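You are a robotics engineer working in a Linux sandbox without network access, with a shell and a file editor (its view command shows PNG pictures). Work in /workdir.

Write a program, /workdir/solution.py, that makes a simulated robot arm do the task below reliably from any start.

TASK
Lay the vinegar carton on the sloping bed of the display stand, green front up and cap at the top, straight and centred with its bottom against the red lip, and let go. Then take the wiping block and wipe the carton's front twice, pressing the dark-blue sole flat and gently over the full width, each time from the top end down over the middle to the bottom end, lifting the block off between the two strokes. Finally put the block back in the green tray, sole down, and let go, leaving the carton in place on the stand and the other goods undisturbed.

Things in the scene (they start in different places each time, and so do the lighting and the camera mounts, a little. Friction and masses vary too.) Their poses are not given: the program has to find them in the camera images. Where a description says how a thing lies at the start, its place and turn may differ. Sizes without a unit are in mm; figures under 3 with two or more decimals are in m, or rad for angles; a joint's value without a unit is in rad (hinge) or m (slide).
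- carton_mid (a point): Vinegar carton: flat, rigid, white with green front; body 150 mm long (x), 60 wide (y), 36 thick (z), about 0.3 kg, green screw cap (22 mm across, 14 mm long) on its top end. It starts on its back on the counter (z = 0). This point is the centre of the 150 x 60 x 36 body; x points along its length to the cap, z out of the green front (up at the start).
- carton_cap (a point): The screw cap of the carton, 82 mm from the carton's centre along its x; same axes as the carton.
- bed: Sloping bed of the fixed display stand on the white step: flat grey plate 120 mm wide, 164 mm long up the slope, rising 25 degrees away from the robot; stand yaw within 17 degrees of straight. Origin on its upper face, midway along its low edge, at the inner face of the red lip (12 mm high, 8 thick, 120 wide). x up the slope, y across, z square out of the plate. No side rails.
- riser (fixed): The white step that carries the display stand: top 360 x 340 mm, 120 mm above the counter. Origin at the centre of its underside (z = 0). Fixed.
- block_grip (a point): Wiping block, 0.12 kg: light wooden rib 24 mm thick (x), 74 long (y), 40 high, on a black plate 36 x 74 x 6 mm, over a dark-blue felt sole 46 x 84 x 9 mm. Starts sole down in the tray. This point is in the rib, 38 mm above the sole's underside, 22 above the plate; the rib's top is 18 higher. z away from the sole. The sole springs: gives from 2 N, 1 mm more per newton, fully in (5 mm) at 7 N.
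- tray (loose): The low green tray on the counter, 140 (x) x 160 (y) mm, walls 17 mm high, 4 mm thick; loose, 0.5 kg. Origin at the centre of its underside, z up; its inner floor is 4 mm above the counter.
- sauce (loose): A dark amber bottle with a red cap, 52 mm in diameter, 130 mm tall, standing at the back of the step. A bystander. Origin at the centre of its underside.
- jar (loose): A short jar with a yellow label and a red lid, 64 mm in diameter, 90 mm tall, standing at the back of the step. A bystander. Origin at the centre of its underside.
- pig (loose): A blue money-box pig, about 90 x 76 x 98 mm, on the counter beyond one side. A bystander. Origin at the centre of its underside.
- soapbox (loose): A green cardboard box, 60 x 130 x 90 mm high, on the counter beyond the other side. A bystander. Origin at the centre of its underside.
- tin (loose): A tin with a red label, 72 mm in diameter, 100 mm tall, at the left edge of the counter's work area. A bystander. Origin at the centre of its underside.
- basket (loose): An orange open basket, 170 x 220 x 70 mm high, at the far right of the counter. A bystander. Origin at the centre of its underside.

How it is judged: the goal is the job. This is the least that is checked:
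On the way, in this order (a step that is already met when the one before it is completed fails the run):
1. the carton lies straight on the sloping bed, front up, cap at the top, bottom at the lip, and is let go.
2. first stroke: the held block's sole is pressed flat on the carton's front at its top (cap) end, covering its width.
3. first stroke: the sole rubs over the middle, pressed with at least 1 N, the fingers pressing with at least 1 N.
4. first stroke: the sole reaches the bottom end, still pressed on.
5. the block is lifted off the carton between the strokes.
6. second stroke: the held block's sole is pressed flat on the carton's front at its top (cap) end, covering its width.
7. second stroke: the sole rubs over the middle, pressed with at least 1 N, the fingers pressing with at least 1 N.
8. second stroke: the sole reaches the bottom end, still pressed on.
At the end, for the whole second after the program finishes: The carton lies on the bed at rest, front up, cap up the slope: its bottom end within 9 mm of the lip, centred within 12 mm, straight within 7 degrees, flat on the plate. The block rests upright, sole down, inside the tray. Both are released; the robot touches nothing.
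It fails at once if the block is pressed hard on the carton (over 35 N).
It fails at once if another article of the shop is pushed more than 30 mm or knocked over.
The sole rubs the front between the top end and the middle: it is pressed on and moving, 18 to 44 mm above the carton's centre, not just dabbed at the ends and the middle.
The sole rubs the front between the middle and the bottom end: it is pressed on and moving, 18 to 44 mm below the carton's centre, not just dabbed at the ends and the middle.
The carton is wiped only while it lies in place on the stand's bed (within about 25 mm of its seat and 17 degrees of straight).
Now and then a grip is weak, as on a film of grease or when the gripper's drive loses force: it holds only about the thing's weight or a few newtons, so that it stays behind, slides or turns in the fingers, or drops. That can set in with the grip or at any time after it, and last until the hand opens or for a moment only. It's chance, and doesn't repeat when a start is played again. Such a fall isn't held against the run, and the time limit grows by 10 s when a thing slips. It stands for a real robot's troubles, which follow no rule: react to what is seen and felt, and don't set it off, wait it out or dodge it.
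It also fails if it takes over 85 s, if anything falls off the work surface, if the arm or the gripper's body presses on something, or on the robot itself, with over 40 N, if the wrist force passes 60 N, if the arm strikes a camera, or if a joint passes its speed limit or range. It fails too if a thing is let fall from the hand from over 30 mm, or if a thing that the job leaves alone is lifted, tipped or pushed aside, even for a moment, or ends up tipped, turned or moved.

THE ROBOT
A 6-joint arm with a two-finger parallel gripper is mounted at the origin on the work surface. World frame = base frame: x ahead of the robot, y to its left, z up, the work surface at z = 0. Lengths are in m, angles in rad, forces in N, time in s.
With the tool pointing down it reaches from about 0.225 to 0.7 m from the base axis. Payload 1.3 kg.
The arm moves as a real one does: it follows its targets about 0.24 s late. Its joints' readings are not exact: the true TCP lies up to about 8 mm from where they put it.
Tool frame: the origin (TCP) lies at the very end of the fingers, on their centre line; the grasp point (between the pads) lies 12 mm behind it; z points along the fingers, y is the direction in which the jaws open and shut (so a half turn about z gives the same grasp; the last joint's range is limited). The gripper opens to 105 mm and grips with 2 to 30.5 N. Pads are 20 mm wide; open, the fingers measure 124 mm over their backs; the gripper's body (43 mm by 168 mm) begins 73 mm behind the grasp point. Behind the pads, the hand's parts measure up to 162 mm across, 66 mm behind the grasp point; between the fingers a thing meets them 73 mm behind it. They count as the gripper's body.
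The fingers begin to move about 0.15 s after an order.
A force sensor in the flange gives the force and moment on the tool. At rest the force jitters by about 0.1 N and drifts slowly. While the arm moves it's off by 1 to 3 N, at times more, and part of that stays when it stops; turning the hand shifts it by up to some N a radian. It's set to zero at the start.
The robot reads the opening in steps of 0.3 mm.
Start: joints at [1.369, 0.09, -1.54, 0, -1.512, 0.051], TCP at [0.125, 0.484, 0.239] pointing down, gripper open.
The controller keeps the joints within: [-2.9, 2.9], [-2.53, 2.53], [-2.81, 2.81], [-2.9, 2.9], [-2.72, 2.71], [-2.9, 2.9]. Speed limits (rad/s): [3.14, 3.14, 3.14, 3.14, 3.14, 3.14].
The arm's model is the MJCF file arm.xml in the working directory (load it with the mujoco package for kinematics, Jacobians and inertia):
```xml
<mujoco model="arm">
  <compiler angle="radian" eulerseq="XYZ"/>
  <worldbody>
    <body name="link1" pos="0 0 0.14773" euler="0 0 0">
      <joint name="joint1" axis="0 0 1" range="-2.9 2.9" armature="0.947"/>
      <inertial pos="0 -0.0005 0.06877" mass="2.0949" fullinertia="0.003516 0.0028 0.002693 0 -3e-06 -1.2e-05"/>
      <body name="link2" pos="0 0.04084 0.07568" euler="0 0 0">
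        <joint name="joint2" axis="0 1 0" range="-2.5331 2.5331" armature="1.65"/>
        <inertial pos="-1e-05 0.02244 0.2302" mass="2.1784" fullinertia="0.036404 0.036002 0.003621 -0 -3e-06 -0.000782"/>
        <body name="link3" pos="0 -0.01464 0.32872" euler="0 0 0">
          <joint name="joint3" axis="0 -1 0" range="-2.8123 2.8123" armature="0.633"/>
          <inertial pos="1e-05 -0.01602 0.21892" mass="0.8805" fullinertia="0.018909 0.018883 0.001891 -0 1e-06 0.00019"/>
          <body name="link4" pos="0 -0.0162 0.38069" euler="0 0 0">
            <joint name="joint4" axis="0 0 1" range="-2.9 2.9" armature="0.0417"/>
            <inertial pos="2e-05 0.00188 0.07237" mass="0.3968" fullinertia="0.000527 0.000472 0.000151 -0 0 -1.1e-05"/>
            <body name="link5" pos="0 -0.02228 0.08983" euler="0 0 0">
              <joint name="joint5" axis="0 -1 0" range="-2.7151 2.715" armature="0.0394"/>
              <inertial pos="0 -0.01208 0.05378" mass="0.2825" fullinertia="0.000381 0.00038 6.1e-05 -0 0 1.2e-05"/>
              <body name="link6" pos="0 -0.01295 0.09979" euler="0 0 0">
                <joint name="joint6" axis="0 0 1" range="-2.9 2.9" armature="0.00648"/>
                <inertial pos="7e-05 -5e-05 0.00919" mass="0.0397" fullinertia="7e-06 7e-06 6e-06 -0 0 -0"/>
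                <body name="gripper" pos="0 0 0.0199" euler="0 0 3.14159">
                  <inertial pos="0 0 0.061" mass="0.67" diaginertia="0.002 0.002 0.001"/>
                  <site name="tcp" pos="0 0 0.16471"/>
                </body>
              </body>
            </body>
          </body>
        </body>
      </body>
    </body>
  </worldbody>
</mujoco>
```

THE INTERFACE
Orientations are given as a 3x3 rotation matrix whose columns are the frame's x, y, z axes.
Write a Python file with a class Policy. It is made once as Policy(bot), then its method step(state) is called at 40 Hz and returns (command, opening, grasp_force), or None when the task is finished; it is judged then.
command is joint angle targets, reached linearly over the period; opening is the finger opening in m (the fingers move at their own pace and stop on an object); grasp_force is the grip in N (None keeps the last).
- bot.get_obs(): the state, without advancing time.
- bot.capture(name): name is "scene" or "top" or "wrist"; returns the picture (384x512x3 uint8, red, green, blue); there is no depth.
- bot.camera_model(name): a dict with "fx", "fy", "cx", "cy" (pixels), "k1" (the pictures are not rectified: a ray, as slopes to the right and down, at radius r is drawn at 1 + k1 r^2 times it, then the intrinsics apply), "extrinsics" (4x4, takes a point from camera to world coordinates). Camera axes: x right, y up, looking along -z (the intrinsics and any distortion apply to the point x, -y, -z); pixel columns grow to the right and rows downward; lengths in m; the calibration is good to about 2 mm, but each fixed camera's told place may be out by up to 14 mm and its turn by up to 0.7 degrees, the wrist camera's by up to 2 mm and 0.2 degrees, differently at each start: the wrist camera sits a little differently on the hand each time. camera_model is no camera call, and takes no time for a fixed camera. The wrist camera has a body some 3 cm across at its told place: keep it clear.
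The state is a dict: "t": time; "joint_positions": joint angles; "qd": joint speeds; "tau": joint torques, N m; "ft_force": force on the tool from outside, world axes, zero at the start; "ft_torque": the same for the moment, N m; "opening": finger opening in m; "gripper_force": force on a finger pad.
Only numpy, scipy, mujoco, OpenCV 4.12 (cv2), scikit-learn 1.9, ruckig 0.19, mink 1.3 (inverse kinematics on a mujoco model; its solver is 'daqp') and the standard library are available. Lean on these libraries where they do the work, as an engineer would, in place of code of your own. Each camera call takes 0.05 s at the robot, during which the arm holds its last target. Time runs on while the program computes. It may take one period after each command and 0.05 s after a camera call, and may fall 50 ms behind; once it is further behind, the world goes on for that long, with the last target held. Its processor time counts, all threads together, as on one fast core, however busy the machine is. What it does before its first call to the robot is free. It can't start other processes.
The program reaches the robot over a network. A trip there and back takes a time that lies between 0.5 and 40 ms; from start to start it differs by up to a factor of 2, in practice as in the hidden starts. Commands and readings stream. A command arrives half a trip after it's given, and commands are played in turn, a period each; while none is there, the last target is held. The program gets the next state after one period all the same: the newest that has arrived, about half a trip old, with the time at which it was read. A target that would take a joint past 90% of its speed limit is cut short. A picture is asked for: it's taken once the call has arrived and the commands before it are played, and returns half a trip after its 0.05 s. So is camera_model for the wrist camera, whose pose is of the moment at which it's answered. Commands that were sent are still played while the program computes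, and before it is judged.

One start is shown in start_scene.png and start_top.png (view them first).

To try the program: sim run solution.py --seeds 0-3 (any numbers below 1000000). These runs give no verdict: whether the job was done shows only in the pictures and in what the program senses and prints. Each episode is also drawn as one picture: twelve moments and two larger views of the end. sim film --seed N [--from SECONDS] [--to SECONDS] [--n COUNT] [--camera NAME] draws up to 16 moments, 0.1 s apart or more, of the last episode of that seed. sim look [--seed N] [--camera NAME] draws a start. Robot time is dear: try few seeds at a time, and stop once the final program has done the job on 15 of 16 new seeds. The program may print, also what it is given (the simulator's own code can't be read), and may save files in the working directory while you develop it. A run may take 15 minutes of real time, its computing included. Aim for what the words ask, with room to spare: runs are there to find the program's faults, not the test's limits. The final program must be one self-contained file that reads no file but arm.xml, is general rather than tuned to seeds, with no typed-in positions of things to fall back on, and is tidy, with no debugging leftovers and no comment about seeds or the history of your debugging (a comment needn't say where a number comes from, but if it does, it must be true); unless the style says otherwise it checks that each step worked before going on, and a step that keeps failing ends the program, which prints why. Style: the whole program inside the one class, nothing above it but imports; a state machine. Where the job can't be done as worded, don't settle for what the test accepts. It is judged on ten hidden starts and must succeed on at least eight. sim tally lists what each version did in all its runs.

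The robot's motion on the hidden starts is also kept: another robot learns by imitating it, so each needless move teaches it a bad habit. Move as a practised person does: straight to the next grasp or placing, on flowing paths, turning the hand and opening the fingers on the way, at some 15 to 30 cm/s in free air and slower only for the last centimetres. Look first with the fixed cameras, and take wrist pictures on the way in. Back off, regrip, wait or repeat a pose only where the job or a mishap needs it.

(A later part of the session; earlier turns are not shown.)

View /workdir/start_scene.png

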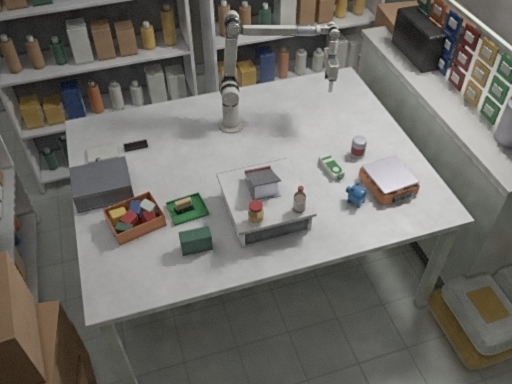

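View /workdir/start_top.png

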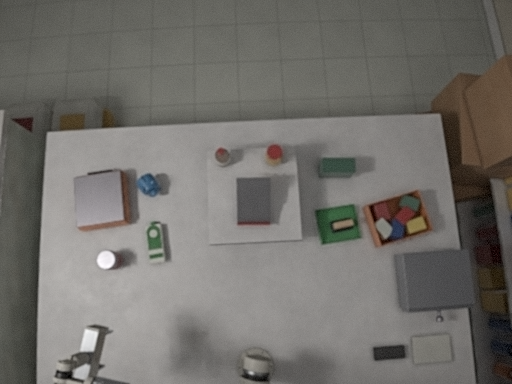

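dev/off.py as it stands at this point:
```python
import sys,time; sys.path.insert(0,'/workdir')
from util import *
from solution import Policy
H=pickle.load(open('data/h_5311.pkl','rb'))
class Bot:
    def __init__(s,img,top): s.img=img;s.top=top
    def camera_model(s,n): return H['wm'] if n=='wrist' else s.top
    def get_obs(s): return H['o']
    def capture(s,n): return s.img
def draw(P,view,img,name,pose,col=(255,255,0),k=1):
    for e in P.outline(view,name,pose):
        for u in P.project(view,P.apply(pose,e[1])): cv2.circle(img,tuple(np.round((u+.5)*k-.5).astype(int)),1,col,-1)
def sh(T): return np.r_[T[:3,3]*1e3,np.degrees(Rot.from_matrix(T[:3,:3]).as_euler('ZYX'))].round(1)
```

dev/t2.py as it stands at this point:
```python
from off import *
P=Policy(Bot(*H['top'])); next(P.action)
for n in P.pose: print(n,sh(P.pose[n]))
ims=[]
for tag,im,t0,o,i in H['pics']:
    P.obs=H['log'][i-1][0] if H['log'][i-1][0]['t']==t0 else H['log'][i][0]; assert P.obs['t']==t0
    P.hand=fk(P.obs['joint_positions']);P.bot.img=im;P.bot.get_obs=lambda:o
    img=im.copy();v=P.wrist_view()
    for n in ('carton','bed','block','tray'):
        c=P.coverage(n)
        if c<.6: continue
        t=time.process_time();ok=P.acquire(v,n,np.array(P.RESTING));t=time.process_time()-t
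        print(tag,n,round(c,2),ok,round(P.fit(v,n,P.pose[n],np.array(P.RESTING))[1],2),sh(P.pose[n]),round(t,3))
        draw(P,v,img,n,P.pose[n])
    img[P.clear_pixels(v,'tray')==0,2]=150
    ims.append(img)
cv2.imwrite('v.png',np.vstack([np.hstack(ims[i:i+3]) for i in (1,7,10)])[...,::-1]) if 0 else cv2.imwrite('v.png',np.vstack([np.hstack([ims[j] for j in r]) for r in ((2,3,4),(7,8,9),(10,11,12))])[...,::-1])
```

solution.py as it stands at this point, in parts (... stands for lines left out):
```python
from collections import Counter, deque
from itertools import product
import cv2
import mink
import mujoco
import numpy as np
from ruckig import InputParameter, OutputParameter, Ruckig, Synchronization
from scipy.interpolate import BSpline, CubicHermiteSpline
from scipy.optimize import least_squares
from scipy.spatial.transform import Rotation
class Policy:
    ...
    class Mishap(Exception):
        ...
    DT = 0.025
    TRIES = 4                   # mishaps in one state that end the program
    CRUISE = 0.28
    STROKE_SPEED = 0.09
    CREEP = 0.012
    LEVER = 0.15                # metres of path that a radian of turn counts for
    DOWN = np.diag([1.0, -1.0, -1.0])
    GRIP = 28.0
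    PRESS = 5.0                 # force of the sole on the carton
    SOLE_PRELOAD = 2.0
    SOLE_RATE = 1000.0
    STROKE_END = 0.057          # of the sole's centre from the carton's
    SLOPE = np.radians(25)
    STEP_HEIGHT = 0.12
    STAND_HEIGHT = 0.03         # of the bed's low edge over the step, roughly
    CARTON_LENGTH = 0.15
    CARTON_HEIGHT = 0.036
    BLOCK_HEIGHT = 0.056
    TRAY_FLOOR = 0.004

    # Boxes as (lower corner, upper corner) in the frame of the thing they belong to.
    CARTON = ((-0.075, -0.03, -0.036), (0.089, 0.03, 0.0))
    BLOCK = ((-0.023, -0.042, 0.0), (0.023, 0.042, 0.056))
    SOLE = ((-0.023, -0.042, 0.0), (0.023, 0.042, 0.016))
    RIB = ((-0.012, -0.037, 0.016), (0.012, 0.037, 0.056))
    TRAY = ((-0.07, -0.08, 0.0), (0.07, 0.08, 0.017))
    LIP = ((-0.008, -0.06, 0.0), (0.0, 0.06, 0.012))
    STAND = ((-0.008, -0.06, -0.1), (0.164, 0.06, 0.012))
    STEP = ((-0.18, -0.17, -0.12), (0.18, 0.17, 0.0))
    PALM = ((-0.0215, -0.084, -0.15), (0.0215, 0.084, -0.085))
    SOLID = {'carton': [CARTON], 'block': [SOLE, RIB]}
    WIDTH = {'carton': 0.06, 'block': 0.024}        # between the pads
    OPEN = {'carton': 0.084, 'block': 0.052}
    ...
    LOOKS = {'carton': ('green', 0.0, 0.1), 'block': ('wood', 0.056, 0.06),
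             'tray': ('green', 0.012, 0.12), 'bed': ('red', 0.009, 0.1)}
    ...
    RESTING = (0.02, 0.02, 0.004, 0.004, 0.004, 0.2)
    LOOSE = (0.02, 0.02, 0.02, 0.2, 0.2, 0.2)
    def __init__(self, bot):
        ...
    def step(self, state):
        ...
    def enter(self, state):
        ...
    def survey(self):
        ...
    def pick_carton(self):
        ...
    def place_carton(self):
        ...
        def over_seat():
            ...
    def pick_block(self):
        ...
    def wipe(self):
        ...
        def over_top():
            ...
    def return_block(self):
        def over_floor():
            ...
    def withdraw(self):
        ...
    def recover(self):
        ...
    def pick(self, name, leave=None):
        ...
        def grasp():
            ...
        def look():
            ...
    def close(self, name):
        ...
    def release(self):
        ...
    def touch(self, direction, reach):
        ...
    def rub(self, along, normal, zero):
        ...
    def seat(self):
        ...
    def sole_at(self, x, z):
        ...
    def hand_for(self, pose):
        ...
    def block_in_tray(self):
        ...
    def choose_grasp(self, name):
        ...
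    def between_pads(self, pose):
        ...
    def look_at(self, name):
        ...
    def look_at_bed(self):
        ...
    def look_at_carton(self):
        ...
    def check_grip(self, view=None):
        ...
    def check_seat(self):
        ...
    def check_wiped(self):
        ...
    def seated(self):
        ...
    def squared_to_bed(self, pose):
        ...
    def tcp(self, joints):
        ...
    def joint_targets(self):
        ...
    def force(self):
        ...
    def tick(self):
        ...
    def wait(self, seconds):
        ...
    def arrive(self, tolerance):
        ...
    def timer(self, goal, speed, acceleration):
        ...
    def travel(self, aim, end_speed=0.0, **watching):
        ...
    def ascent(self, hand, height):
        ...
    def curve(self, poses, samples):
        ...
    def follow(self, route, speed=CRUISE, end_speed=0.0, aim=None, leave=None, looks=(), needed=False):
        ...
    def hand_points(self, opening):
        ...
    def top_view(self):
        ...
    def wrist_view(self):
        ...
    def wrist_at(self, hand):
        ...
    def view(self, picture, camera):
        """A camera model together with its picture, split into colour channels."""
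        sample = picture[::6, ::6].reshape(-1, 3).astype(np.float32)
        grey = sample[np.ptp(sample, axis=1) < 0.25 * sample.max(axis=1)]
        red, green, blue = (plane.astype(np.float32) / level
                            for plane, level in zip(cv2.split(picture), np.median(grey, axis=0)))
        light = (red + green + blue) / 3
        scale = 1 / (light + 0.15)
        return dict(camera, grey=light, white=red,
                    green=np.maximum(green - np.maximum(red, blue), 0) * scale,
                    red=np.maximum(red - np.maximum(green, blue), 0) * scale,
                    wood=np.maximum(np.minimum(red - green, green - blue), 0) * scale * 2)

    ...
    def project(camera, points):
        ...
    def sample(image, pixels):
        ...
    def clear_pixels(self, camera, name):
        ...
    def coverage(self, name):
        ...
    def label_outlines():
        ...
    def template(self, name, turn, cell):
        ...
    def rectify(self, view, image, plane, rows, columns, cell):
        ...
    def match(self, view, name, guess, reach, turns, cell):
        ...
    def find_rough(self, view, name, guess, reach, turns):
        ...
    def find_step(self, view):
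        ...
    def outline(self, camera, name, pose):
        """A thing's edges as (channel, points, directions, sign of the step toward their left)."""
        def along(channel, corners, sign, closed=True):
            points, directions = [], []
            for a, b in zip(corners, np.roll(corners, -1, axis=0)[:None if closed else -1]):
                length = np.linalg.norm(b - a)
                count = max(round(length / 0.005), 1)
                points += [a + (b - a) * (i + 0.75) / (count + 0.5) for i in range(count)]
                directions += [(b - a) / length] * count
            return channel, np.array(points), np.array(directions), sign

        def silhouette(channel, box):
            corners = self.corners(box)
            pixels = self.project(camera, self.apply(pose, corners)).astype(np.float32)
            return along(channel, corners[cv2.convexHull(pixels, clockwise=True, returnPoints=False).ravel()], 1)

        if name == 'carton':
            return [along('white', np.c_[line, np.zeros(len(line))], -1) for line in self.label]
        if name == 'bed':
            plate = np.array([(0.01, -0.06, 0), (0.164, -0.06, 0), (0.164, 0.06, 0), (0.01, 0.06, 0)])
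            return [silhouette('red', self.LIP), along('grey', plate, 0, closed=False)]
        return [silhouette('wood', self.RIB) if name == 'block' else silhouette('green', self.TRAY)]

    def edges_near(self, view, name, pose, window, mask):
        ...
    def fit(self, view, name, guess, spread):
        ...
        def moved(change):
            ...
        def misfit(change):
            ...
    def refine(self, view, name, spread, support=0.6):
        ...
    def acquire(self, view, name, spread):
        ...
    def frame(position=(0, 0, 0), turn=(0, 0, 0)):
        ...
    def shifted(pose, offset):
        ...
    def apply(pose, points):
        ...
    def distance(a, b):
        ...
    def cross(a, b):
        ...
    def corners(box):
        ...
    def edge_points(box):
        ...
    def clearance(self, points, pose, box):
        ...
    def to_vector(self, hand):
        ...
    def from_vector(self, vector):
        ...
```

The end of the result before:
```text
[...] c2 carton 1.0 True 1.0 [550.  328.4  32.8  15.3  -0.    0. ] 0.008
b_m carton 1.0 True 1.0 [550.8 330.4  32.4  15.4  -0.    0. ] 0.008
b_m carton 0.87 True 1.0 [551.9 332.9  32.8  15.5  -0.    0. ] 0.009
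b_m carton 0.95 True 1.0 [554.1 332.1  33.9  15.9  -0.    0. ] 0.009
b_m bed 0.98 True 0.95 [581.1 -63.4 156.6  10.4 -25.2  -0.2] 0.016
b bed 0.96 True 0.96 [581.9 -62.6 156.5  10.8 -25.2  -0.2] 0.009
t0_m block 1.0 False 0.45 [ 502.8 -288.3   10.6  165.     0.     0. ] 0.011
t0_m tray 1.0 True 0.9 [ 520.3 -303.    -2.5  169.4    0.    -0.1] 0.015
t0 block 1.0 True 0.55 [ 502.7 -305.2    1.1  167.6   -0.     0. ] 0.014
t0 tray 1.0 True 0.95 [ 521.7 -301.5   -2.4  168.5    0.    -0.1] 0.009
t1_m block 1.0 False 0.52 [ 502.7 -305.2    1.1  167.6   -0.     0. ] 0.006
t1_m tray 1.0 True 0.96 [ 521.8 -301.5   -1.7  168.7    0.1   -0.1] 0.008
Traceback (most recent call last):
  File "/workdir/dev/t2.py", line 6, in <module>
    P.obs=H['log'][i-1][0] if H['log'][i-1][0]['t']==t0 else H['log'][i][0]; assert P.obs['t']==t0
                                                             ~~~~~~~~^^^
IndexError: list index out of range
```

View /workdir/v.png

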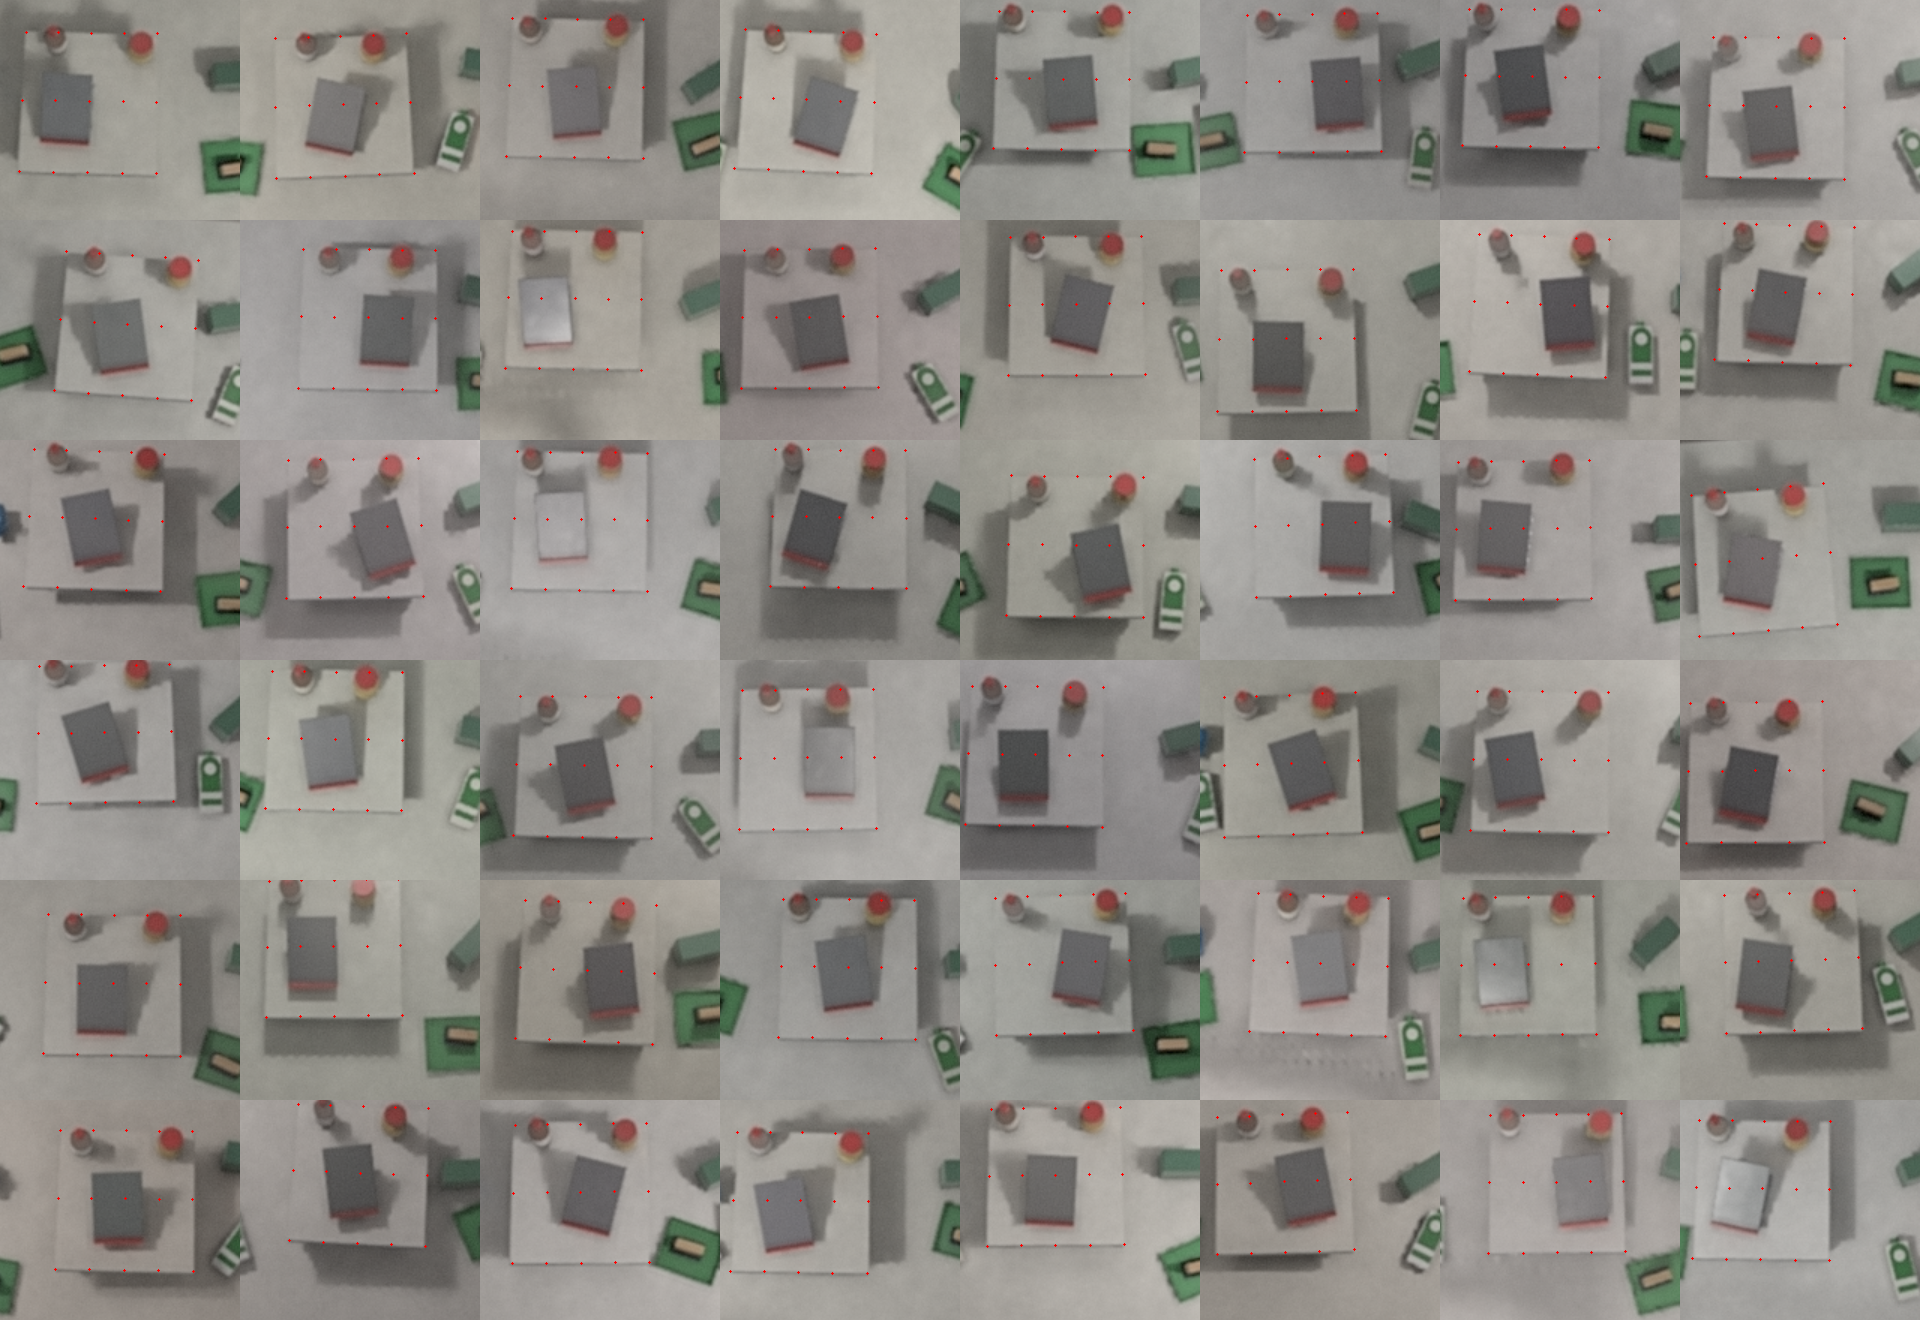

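```bash
cd /workdir; python - <<'E'
s=open('dev/t2.py').read()
s=s.replace("P.obs=H['log'][i-1][0] if H['log'][i-1][0]['t']==t0 else H['log'][i][0]; assert P.obs['t']==t0","P.obs=H['log'][min(i,len(H['log'])-1)][0]")
s+='''
big=cv2.resize(im,None,fx=5,fy=5,interpolation=cv2.INTER_CUBIC);draw(P,v,big,'block',P.pose['block'],k=5)
w=cv2.resize(np.clip(v['wood']*500,0,255).astype('u1'),None,fx=5,fy=5,interpolation=cv2.INTER_CUBIC)
cv2.imwrite('v2.png',np.hstack([big,])[800:1500,1000:1550,::-1]);cv2.imwrite('v2.png',np.hstack([big[800:1500,1000:1550,::-1],np.dstack([w]*3)[800:1500,1000:1550]]))
'''
open('dev/t2.py','w').write(s)
E
python dev/t2.py | tail -4
```

View /workdir/v2.png

View /workdir/v.png

```text
t1_m block 1.0 False 0.52 [ 502.7 -305.2    1.1  167.6   -0.     0. ] 0.006
t1_m tray 1.0 True 0.96 [ 521.8 -301.5   -1.7  168.7    0.1   -0.1] 0.007
t1 block 1.0 True 0.7 [ 504.3 -302.3    1.4  165.8   -0.1   -0. ] 0.007
t1 tray 0.94 True 0.98 [ 518.8 -301.6   -1.4  168.4    0.1   -0.1] 0.012
```

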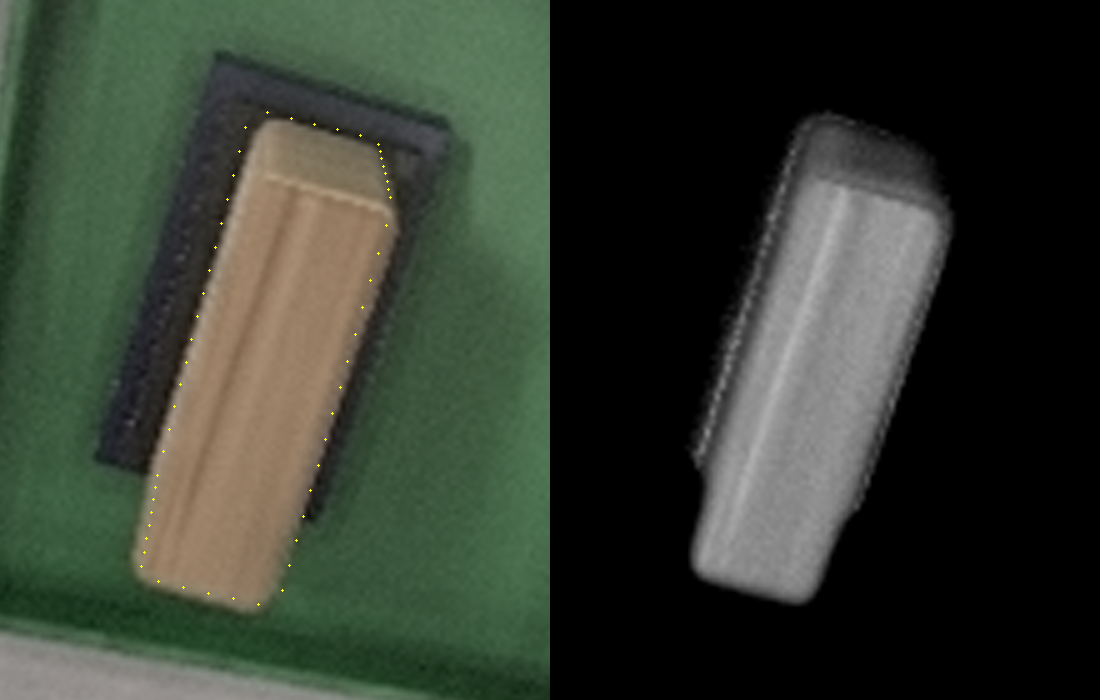

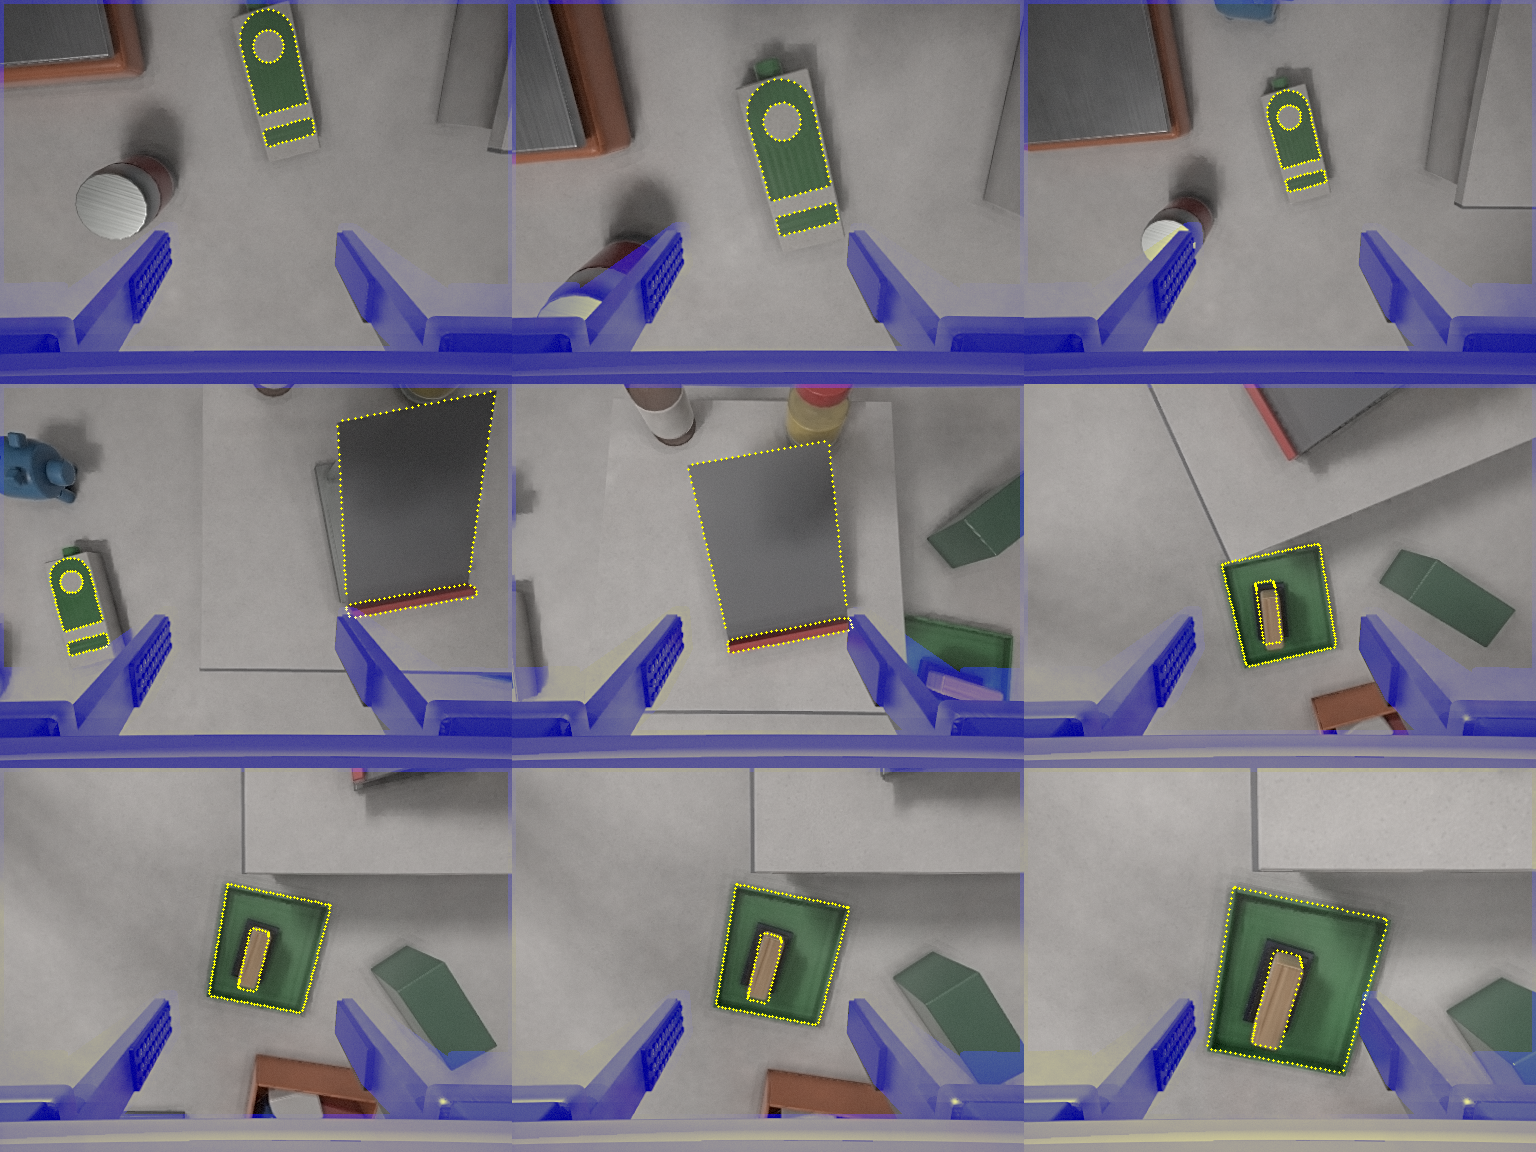

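```bash
cd /workdir; python - <<'E'
s=open('solution.py').read()
s=s.replace("grey=light, white=red,","grey=light, white=red, warm=red - 0.5 * blue,")
s=s.replace("silhouette('wood', self.RIB)","silhouette('warm', self.RIB)")
s=s.replace("STAND_HEIGHT = 0.03 ","STAND_HEIGHT = 0.036")
open('solution.py','w').write(s)
E
python dev/t2.py | grep block
cat > dev/wrap_tail.py <<'E'

import pickle, time
Base = Policy
def sh(T): return np.r_[T[:3,3]*1e3,np.degrees(Rotation.from_matrix(T[:3,:3]).as_euler('ZYX'))].round(1).tolist()
class Policy(Base):
    def __init__(s, bot):
        s.L=[];s.F=[];s.pics=[];s.E=[];s.t_in=0
        super().__init__(bot)
    def enter(s,st):
        s.E.append((s.obs['t'],st)); super().enter(st)
    def view(s,picture,camera):
        s.pics.append((s.obs['t'],picture,camera,s.obs['opening'],s.held,s.in_hand)); return super().view(picture,camera)
    def fit(s,view,name,guess,spread):
        p,sup=super().fit(view,name,guess,spread)
        s.F.append((s.obs['t'],len(s.pics)-1,name,guess,p,sup,s.held)); return p,sup
    def fault(s,r): return r
    def step(s,state):
        t=time.process_time()
        try: r=super().step(state)
        except Exception:
            import traceback;print(traceback.format_exc());r=None
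        s.L.append(dict(state,st=s.state,hand=s.hand,target=s.target,cpu=time.process_time()-t,op=s.opening,pose=dict(s.pose),ih=s.in_hand,held=s.held))
        if r is None:
            k='%03d%+04d'%tuple(int(v*1e3) for v in s.L[0]['pose'].get('carton',np.eye(4))[:2,3])
            print('log',k,[(round(t,1),n) for t,n in s.E])
            pickle.dump(dict(L=s.L,F=s.F,pics=s.pics,E=s.E),open('/workdir/data/r_%s.pkl'%k,'wb'))
            return None
        return s.fault(r)
E
cat > dev/go.sh <<'E'
cd /workdir; cat solution.py dev/wrap_tail.py $2 > dev/logged.py; sim run dev/logged.py --seeds $1
E
cat > dev/show.py <<'E'
from off import *
d=pickle.load(open('data/r_%s.pkl'%sys.argv[1],'rb'));P=Policy(Bot(*H['top']))
ims={}
for t,i,n,g,p,sup,held in d['F']:
    cam=d['pics'][i][2]
    print('%.2f'%t,i,n,'HELD' if held==n else '','%.2f'%sup,sh(p),'d',sh(np.linalg.inv(g)@p),'range %.3f'%np.linalg.norm(cam.get('hand',p)[:3,3]-p[:3,3]))
    img=ims.setdefault(i,d['pics'][i][1].copy());draw(P,cam,img,n,p);cv2.putText(img,'%d %.1f'%(i,t),(5,20),0,.6,(255,0,0),2)
ims=list(ims.values());ims+=[ims[0]*0]*3
cv2.imwrite('v.png',np.vstack([np.hstack(ims[i:i+4]) for i in range(0,len(ims)-3,4)])[...,::-1])
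print('cpu',sorted([round(l['cpu'],3) for l in d['L']])[-8:])
E
cat > dev/trace.py <<'E'
from off import *
d=pickle.load(open('data/r_%s.pkl'%sys.argv[1],'rb'));a,b=float(sys.argv[2]),float(sys.argv[3]);k=int(sys.argv[4]);fr=sys.argv[5] if len(sys.argv)>5 else None
L=[l for l in d['L'] if a<=l['t']<=b]
T=L[-1]['pose'][fr] if fr else np.eye(4);I=np.linalg.inv(T)
for l in L[::k]: print('%.2f'%l['t'],l['st'][:7],sh(I@l['target'])[:3],sh(I@l['hand'])[:3],(I[:3,:3]@l['ft_force']).round(1),'%.1f %.1f'%(l['opening']*1e3,l['gripper_force']))
E
bash dev/go.sh 0
```

```text
block [ 488.9 -269.5    4.   165.     0.     0. ]
t0_m block 1.0 True 1.0 [ 502.1 -302.9    3.4  163.7   -0.     0. ] 0.012
t0 block 1.0 True 1.0 [ 503.5 -302.3    1.6  163.4   -0.     0. ] 0.007
t1_m block 1.0 True 1.0 [ 503.8 -302.9   -0.1  163.3   -0.     0. ] 0.006
t1 block 1.0 True 1.0 [ 504.1 -304.     0.8  163.2   -0.    -0. ] 0.006
seed 0: ran (10.17 s, 0.11 s of it while the program computed)
  peaks (forces smoothed over 0.04 s; joint_speed as a share of its limit): {'wrist_N': 9.46, 'joint_speed': 0.18}
  printed:
    8.8 s, pick_block: the carton is not where it was put
    log 481+344 [(0.0, 'survey'), (0.2, 'pick_carton'), (3.5, 'place_carton'), (8.2, 'pick_block'), (8.8, 'recover'), (8.8, 'end')]
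seed 0 drawn, picture: /workdir/pics/film_11_0.png
1 run
```

```bash
cd /workdir; python dev/show.py 481+344; python dev/trace.py 481+344 2.3 4 3; python dev/trace.py 481+344 6 9 2 bed
```

View /workdir/v.png

```text
1.82 1 carton  1.00 [470.9 338.9  35.9  21.   -0.    0. ] d [ 0.4 -0.1 -0.1  0.  -0.   0. ] range 0.194
2.39 2 carton  1.00 [469.6 340.6  37.   21.2  -0.    0. ] d [-0.7  2.   1.1  0.2 -0.   0. ] range 0.099
4.17 3 carton HELD 1.00 [466.9 338.9  79.1  21.3  -0.1   0.1] d [ 0.3  0.1  3.1  0.1 -0.8  0.3] range 0.020
8.82 4 carton  0.47 [554.5  16.9 235.9  -3.6 -45.1   7.3] d [  2.6   1.7  20.9  -5.  -20.1   4.3] range 0.007
cpu [0.003, 0.004, 0.007, 0.013, 0.021, 0.025, 0.031, 0.112]
2.32 pick_ca [470.9 339.   70.3] [467.2 345.1 142. ] [ 3.9 -2.2  1.8] 84.0 0.0
2.47 pick_ca [470.1 339.9  56. ] [471.3 341.3 106.5] [ 4.1 -2.7 -0.2] 84.0 0.0
2.54 pick_ca [469.6 340.6  43.8] [472.  340.5  93.1] [ 2.8 -3.3  0.3] 84.0 0.0
2.62 pick_ca [469.6 340.6  33.9] [472.5 340.7  81.1] [ 4.  -3.   0.3] 84.0 0.0
2.69 pick_ca [469.6 340.6  26.5] [472.7 340.8  68.9] [ 3.5 -3.1  0.1] 84.0 0.0
2.77 pick_ca [469.6 340.6  21.6] [472.6 340.7  57. ] [ 4.7 -1.8 -0.5] 84.0 0.0
2.84 pick_ca [469.6 340.6  19.3] [472.2 340.4  45.9] [ 4.  -3.3  0.1] 84.0 0.0
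2.92 pick_ca [469.6 340.6  19. ] [471.6 339.9  36.4] [ 4.7 -2.7 -0.2] 84.0 0.0
2.99 pick_ca [469.6 340.6  19. ] [471.1 339.6  29.3] [ 3.8 -3.5 -0.2] 84.0 0.0
3.07 pick_ca [469.6 340.6  19. ] [470.7 339.6  24.8] [ 4.4 -2.9  0.1] 84.0 0.0
3.14 pick_ca [469.6 340.6  19. ] [470.5 339.9  22.4] [ 4.2 -3.4  0.1] 84.0 0.0
3.22 pick_ca [469.6 340.6  19. ] [470.3 340.3  21.1] [ 4.1 -3.5  0.6] 84.0 0.0
3.29 pick_ca [469.6 340.6  19. ] [470.1 340.5  20.4] [ 3.8 -3.1  0.4] 82.4 0.0
3.37 pick_ca [469.6 340.6  19. ] [470.  340.6  19.9] [ 3.7 -3.7  0.6] 69.9 0.0
3.44 pick_ca [469.6 340.6  19. ] [469.9 340.6  19.7] [ 4.  -3.5  1. ] 59.9 28.0
3.52 place_c [469.6 340.6  19.2] [469.9 340.6  19.7] [ 3.5 -3.8  1.3] 59.9 28.0
3.59 place_c [469.6 340.6  21.6] [469.9 340.6  19.7] [ 3.4 -3.7  1.5] 59.9 28.0
3.67 place_c [469.6 340.6  27.8] [469.9 340.6  19.7] [ 3.4 -4.   1.7] 59.9 28.0
3.74 place_c [469.6 340.6  38. ] [469.9 340.6  19.7] [ 3.1 -4.2  1.9] 59.9 28.0
3.82 place_c [469.6 340.6  52.1] [469.1 340.2  19.7] [ 5.6 -2.5 -0.2] 59.9 28.0
3.89 place_c [469.6 340.6  70.1] [466.6 338.4  21.1] [ 4.2 -2.9 -4.8] 59.9 28.0
3.97 place_c [469.6 340.6  90.8] [464.9 337.2  27.3] [ 3.3 -3.4 -5.8] 59.9 28.0
6.00 place_c [80.3  0.  26.7] [80.4  7.4 60.6] [ 4.3 -4.5 -2.1] 59.9 28.0
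6.05 place_c [80.3  0.  24.7] [80.5  5.7 53.8] [ 3.1 -5.1 -2. ] 59.9 28.0
6.10 place_c [80.3  0.  23.9] [80.6  4.5 47.5] [ 3.5 -4.2 -2.1] 59.9 28.0
6.15 place_c [80.3  0.  23.3] [80.7  3.6 41.8] [ 3.4 -4.8 -2. ] 59.9 28.0
6.20 place_c [80.3 -0.  22.7] [80.5  2.8 36.9] [ 3.4 -5.1 -2.2] 59.9 28.0
6.25 place_c [80.3 -0.  22.1] [80.4  2.2 32.9] [ 2.6 -5.  -2.2] 59.9 28.0
6.30 place_c [80.3 -0.  21.5] [80.3  1.7 29.9] [ 2.6 -5.1 -2.1] 59.9 28.0
6.35 place_c [80.3 -0.  20.9] [80.3  1.3 27.7] [ 3.3 -4.8 -1.8] 59.9 28.0
6.40 place_c [80.3 -0.  20.3] [80.4  1.  26. ] [ 2.9 -5.1 -2.3] 59.9 28.0
6.45 place_c [80.3 -0.  19.7] [80.5  0.7 24.8] [ 3.  -4.7 -2.1] 59.9 28.0
6.50 place_c [80.3 -0.  19.1] [80.6  0.5 23.7] [ 2.9 -4.8 -1.9] 59.9 28.0
6.55 place_c [80.3 -0.  18.5] [80.6  0.4 22.8] [ 2.7 -5.2 -1.9] 59.9 28.0
6.60 place_c [80.3 -0.  17.9] [80.6  0.3 21.9] [ 3.  -5.1 -1.9] 59.9 28.0
6.65 place_c [80.3 -0.  17.3] [80.6  0.2 21.1] [ 3.  -4.9 -2.2] 59.9 28.0
6.70 place_c [80.3 -0.  16.7] [80.5  0.1 20.4] [ 3.4 -4.6 -2.1] 59.9 28.0
6.75 place_c [80.3 -0.  16.1] [80.5  0.1 19.7] [ 3.3 -4.6 -1.8] 59.9 28.0
6.80 place_c [80.3 -0.  15.5] [80.5  0.1 19. ] [ 2.8 -4.7 -1.8] 59.9 28.0
6.85 place_c [80.3 -0.  14.9] [80.4  0.  18.3] [ 3.3 -4.8 -2.1] 59.9 28.0
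6.90 place_c [80.3 -0.  14.3] [80.4  0.  17.7] [ 2.9 -4.9 -1.2] 59.9 28.0
6.95 place_c [80.3 -0.  13.7] [80.4  0.  17.1] [ 2.9 -4.7 -1.5] 59.9 28.0
7.00 place_c [80.3 -0.  13.1] [80.4  0.  16.4] [ 2.8 -4.4 -2. ] 59.9 28.0
7.05 place_c [80.3 -0.  12.5] [80.4  0.  15.8] [ 3.  -5.3 -1.9] 59.9 28.0
7.10 place_c [80.3 -0.  11.9] [80.4  0.  15.2] [ 3.  -4.5 -1.8] 59.9 28.0
7.15 place_c [80.3 -0.  11.3] [80.4  0.  14.6] [ 2.9 -4.7 -1.8] 59.9 28.0
7.20 place_c [80.3 -0.  10.7] [80.4  0.  14. ] [ 3.  -4.5 -2.1] 59.9 28.0
7.25 place_c [80.3 -0.  10.1] [80.4  0.  13.4] [ 2.8 -4.8 -2.5] 59.9 28.0
7.30 place_c [80.3 -0.   9.5] [80.4  0.  12.8] [ 3.2 -5.  -2.3] 59.9 28.0
7.35 place_c [80.3 -0.   8.9] [80.3  0.  12.2] [ 3.3 -4.8 -1.4] 59.9 28.0
7.40 place_c [80.4 -0.  12.9] [80.4 -0.  12.1] [ 0.9 -5.3  4.8] 59.9 28.0
7.45 place_c [80.4 -0.  12.9] [80.4 -0.  12.1] [-0.7 -5.3  7.6] 59.9 28.0
7.50 place_c [80.4 -0.  12.9] [80.6 -0.  12.1] [-0.7 -5.4  8.6] 59.9 28.0
7.55 place_c [80.4 -0.  12.9] [80.6 -0.  12.1] [-0.8 -5.1  8.8] 59.9 28.0
7.60 place_c [80.1 -0.  12.9] [80.6 -0.  12.1] [-0.8 -5.2  8.7] 59.9 28.0
7.65 place_c [79.5 -0.  12.9] [80.6 -0.  12.1] [-0.7 -5.3  8.7] 59.9 28.0
7.70 place_c [78.9 -0.  12.9] [80.6 -0.  12.1] [-0.3 -5.2  8.1] 59.9 28.0
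7.75 place_c [78.3 -0.  12.9] [80.6 -0.  12.1] [ 0.  -5.   7.3] 59.9 28.0
7.80 place_c [77.7 -0.  12.9] [80.6 -0.  12.1] [ 0.6 -4.9  7.1] 59.9 28.0
7.85 place_c [77.1 -0.  12.9] [80.6 -0.  12.1] [ 0.3 -5.1  7.1] 59.9 28.0
7.90 place_c [76.5 -0.  12.9] [80.6 -0.  12.1] [ 1.4 -4.8  6.6] 59.9 28.0
7.95 place_c [80.6 -0.  12.9] [80.6 -0.  12.1] [ 4.7 -4.7  3.2] 59.9 28.0
8.00 place_c [80.6 -0.  12.9] [80.3 -0.  12.1] [ 5.3 -4.9  2.6] 59.9 28.0
8.05 place_c [80.6 -0.  12.9] [79.9 -0.  12.1] [ 5.1 -4.5  2.2] 59.9 28.0
8.10 place_c [80.6 -0.  12.9] [79.9 -0.  12.1] [ 5.4 -4.4  2.5] 59.9 28.0
8.15 place_c [80.6 -0.  12.9] [79.6 -0.  11.9] [ 4.5 -4.5  0.5] 64.8 0.0
8.20 pick_bl [80.6 -0.  13.1] [79.6 -0.  12. ] [ 4.7 -4.9  0.8] 74.0 0.0
8.25 pick_bl [80.6 -0.  14.2] [79.4 -0.  12. ] [ 4.9 -5.2  1.3] 80.5 0.0
8.30 pick_bl [80.6 -0.  17.1] [79.2 -0.  12. ] [ 4.6 -5.   0.5] 82.7 0.0
8.35 pick_bl [80.6 -0.  21.7] [79.1 -0.1 12. ] [ 4.7 -5.3  1.5] 83.5 0.0
8.40 pick_bl [80.6 -0.  28. ] [78.7 -0.1 12. ] [ 4.6 -5.2  1. ] 78.9 0.0
8.45 pick_bl [80.6 -0.  36.1] [78.  -0.1 12.2] [ 4.6 -4.8  0.8] 69.9 0.0
8.50 pick_bl [80.6 -0.  45.9] [77.5 -0.1 13.5] [ 5.1 -4.1 -3.4] 59.9 13.8
8.55 pick_bl [80.6 -0.  57.5] [77.4 -0.1 15.9] [ 6.2 -4.8 -4.8] 59.9 28.0
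8.60 pick_bl [80.2 -1.7 70.1] [77.4 -0.2 20.3] [ 5.8 -5.6 -5. ] 59.9 28.0
8.65 pick_bl [ 77.8 -11.3  76.1] [77.3 -0.3 26.5] [ 3.7 -6.3 -4. ] 59.9 28.0
8.70 pick_bl [ 75.2 -21.8  78.7] [76.8 -0.4 34. ] [ 2.9 -5.5 -3.2] 59.9 28.0
8.75 recover [ 73.9 -27.2  79.4] [76.9 -0.8 42.7] [ 3.8 -4.  -3.5] 59.9 28.0
```

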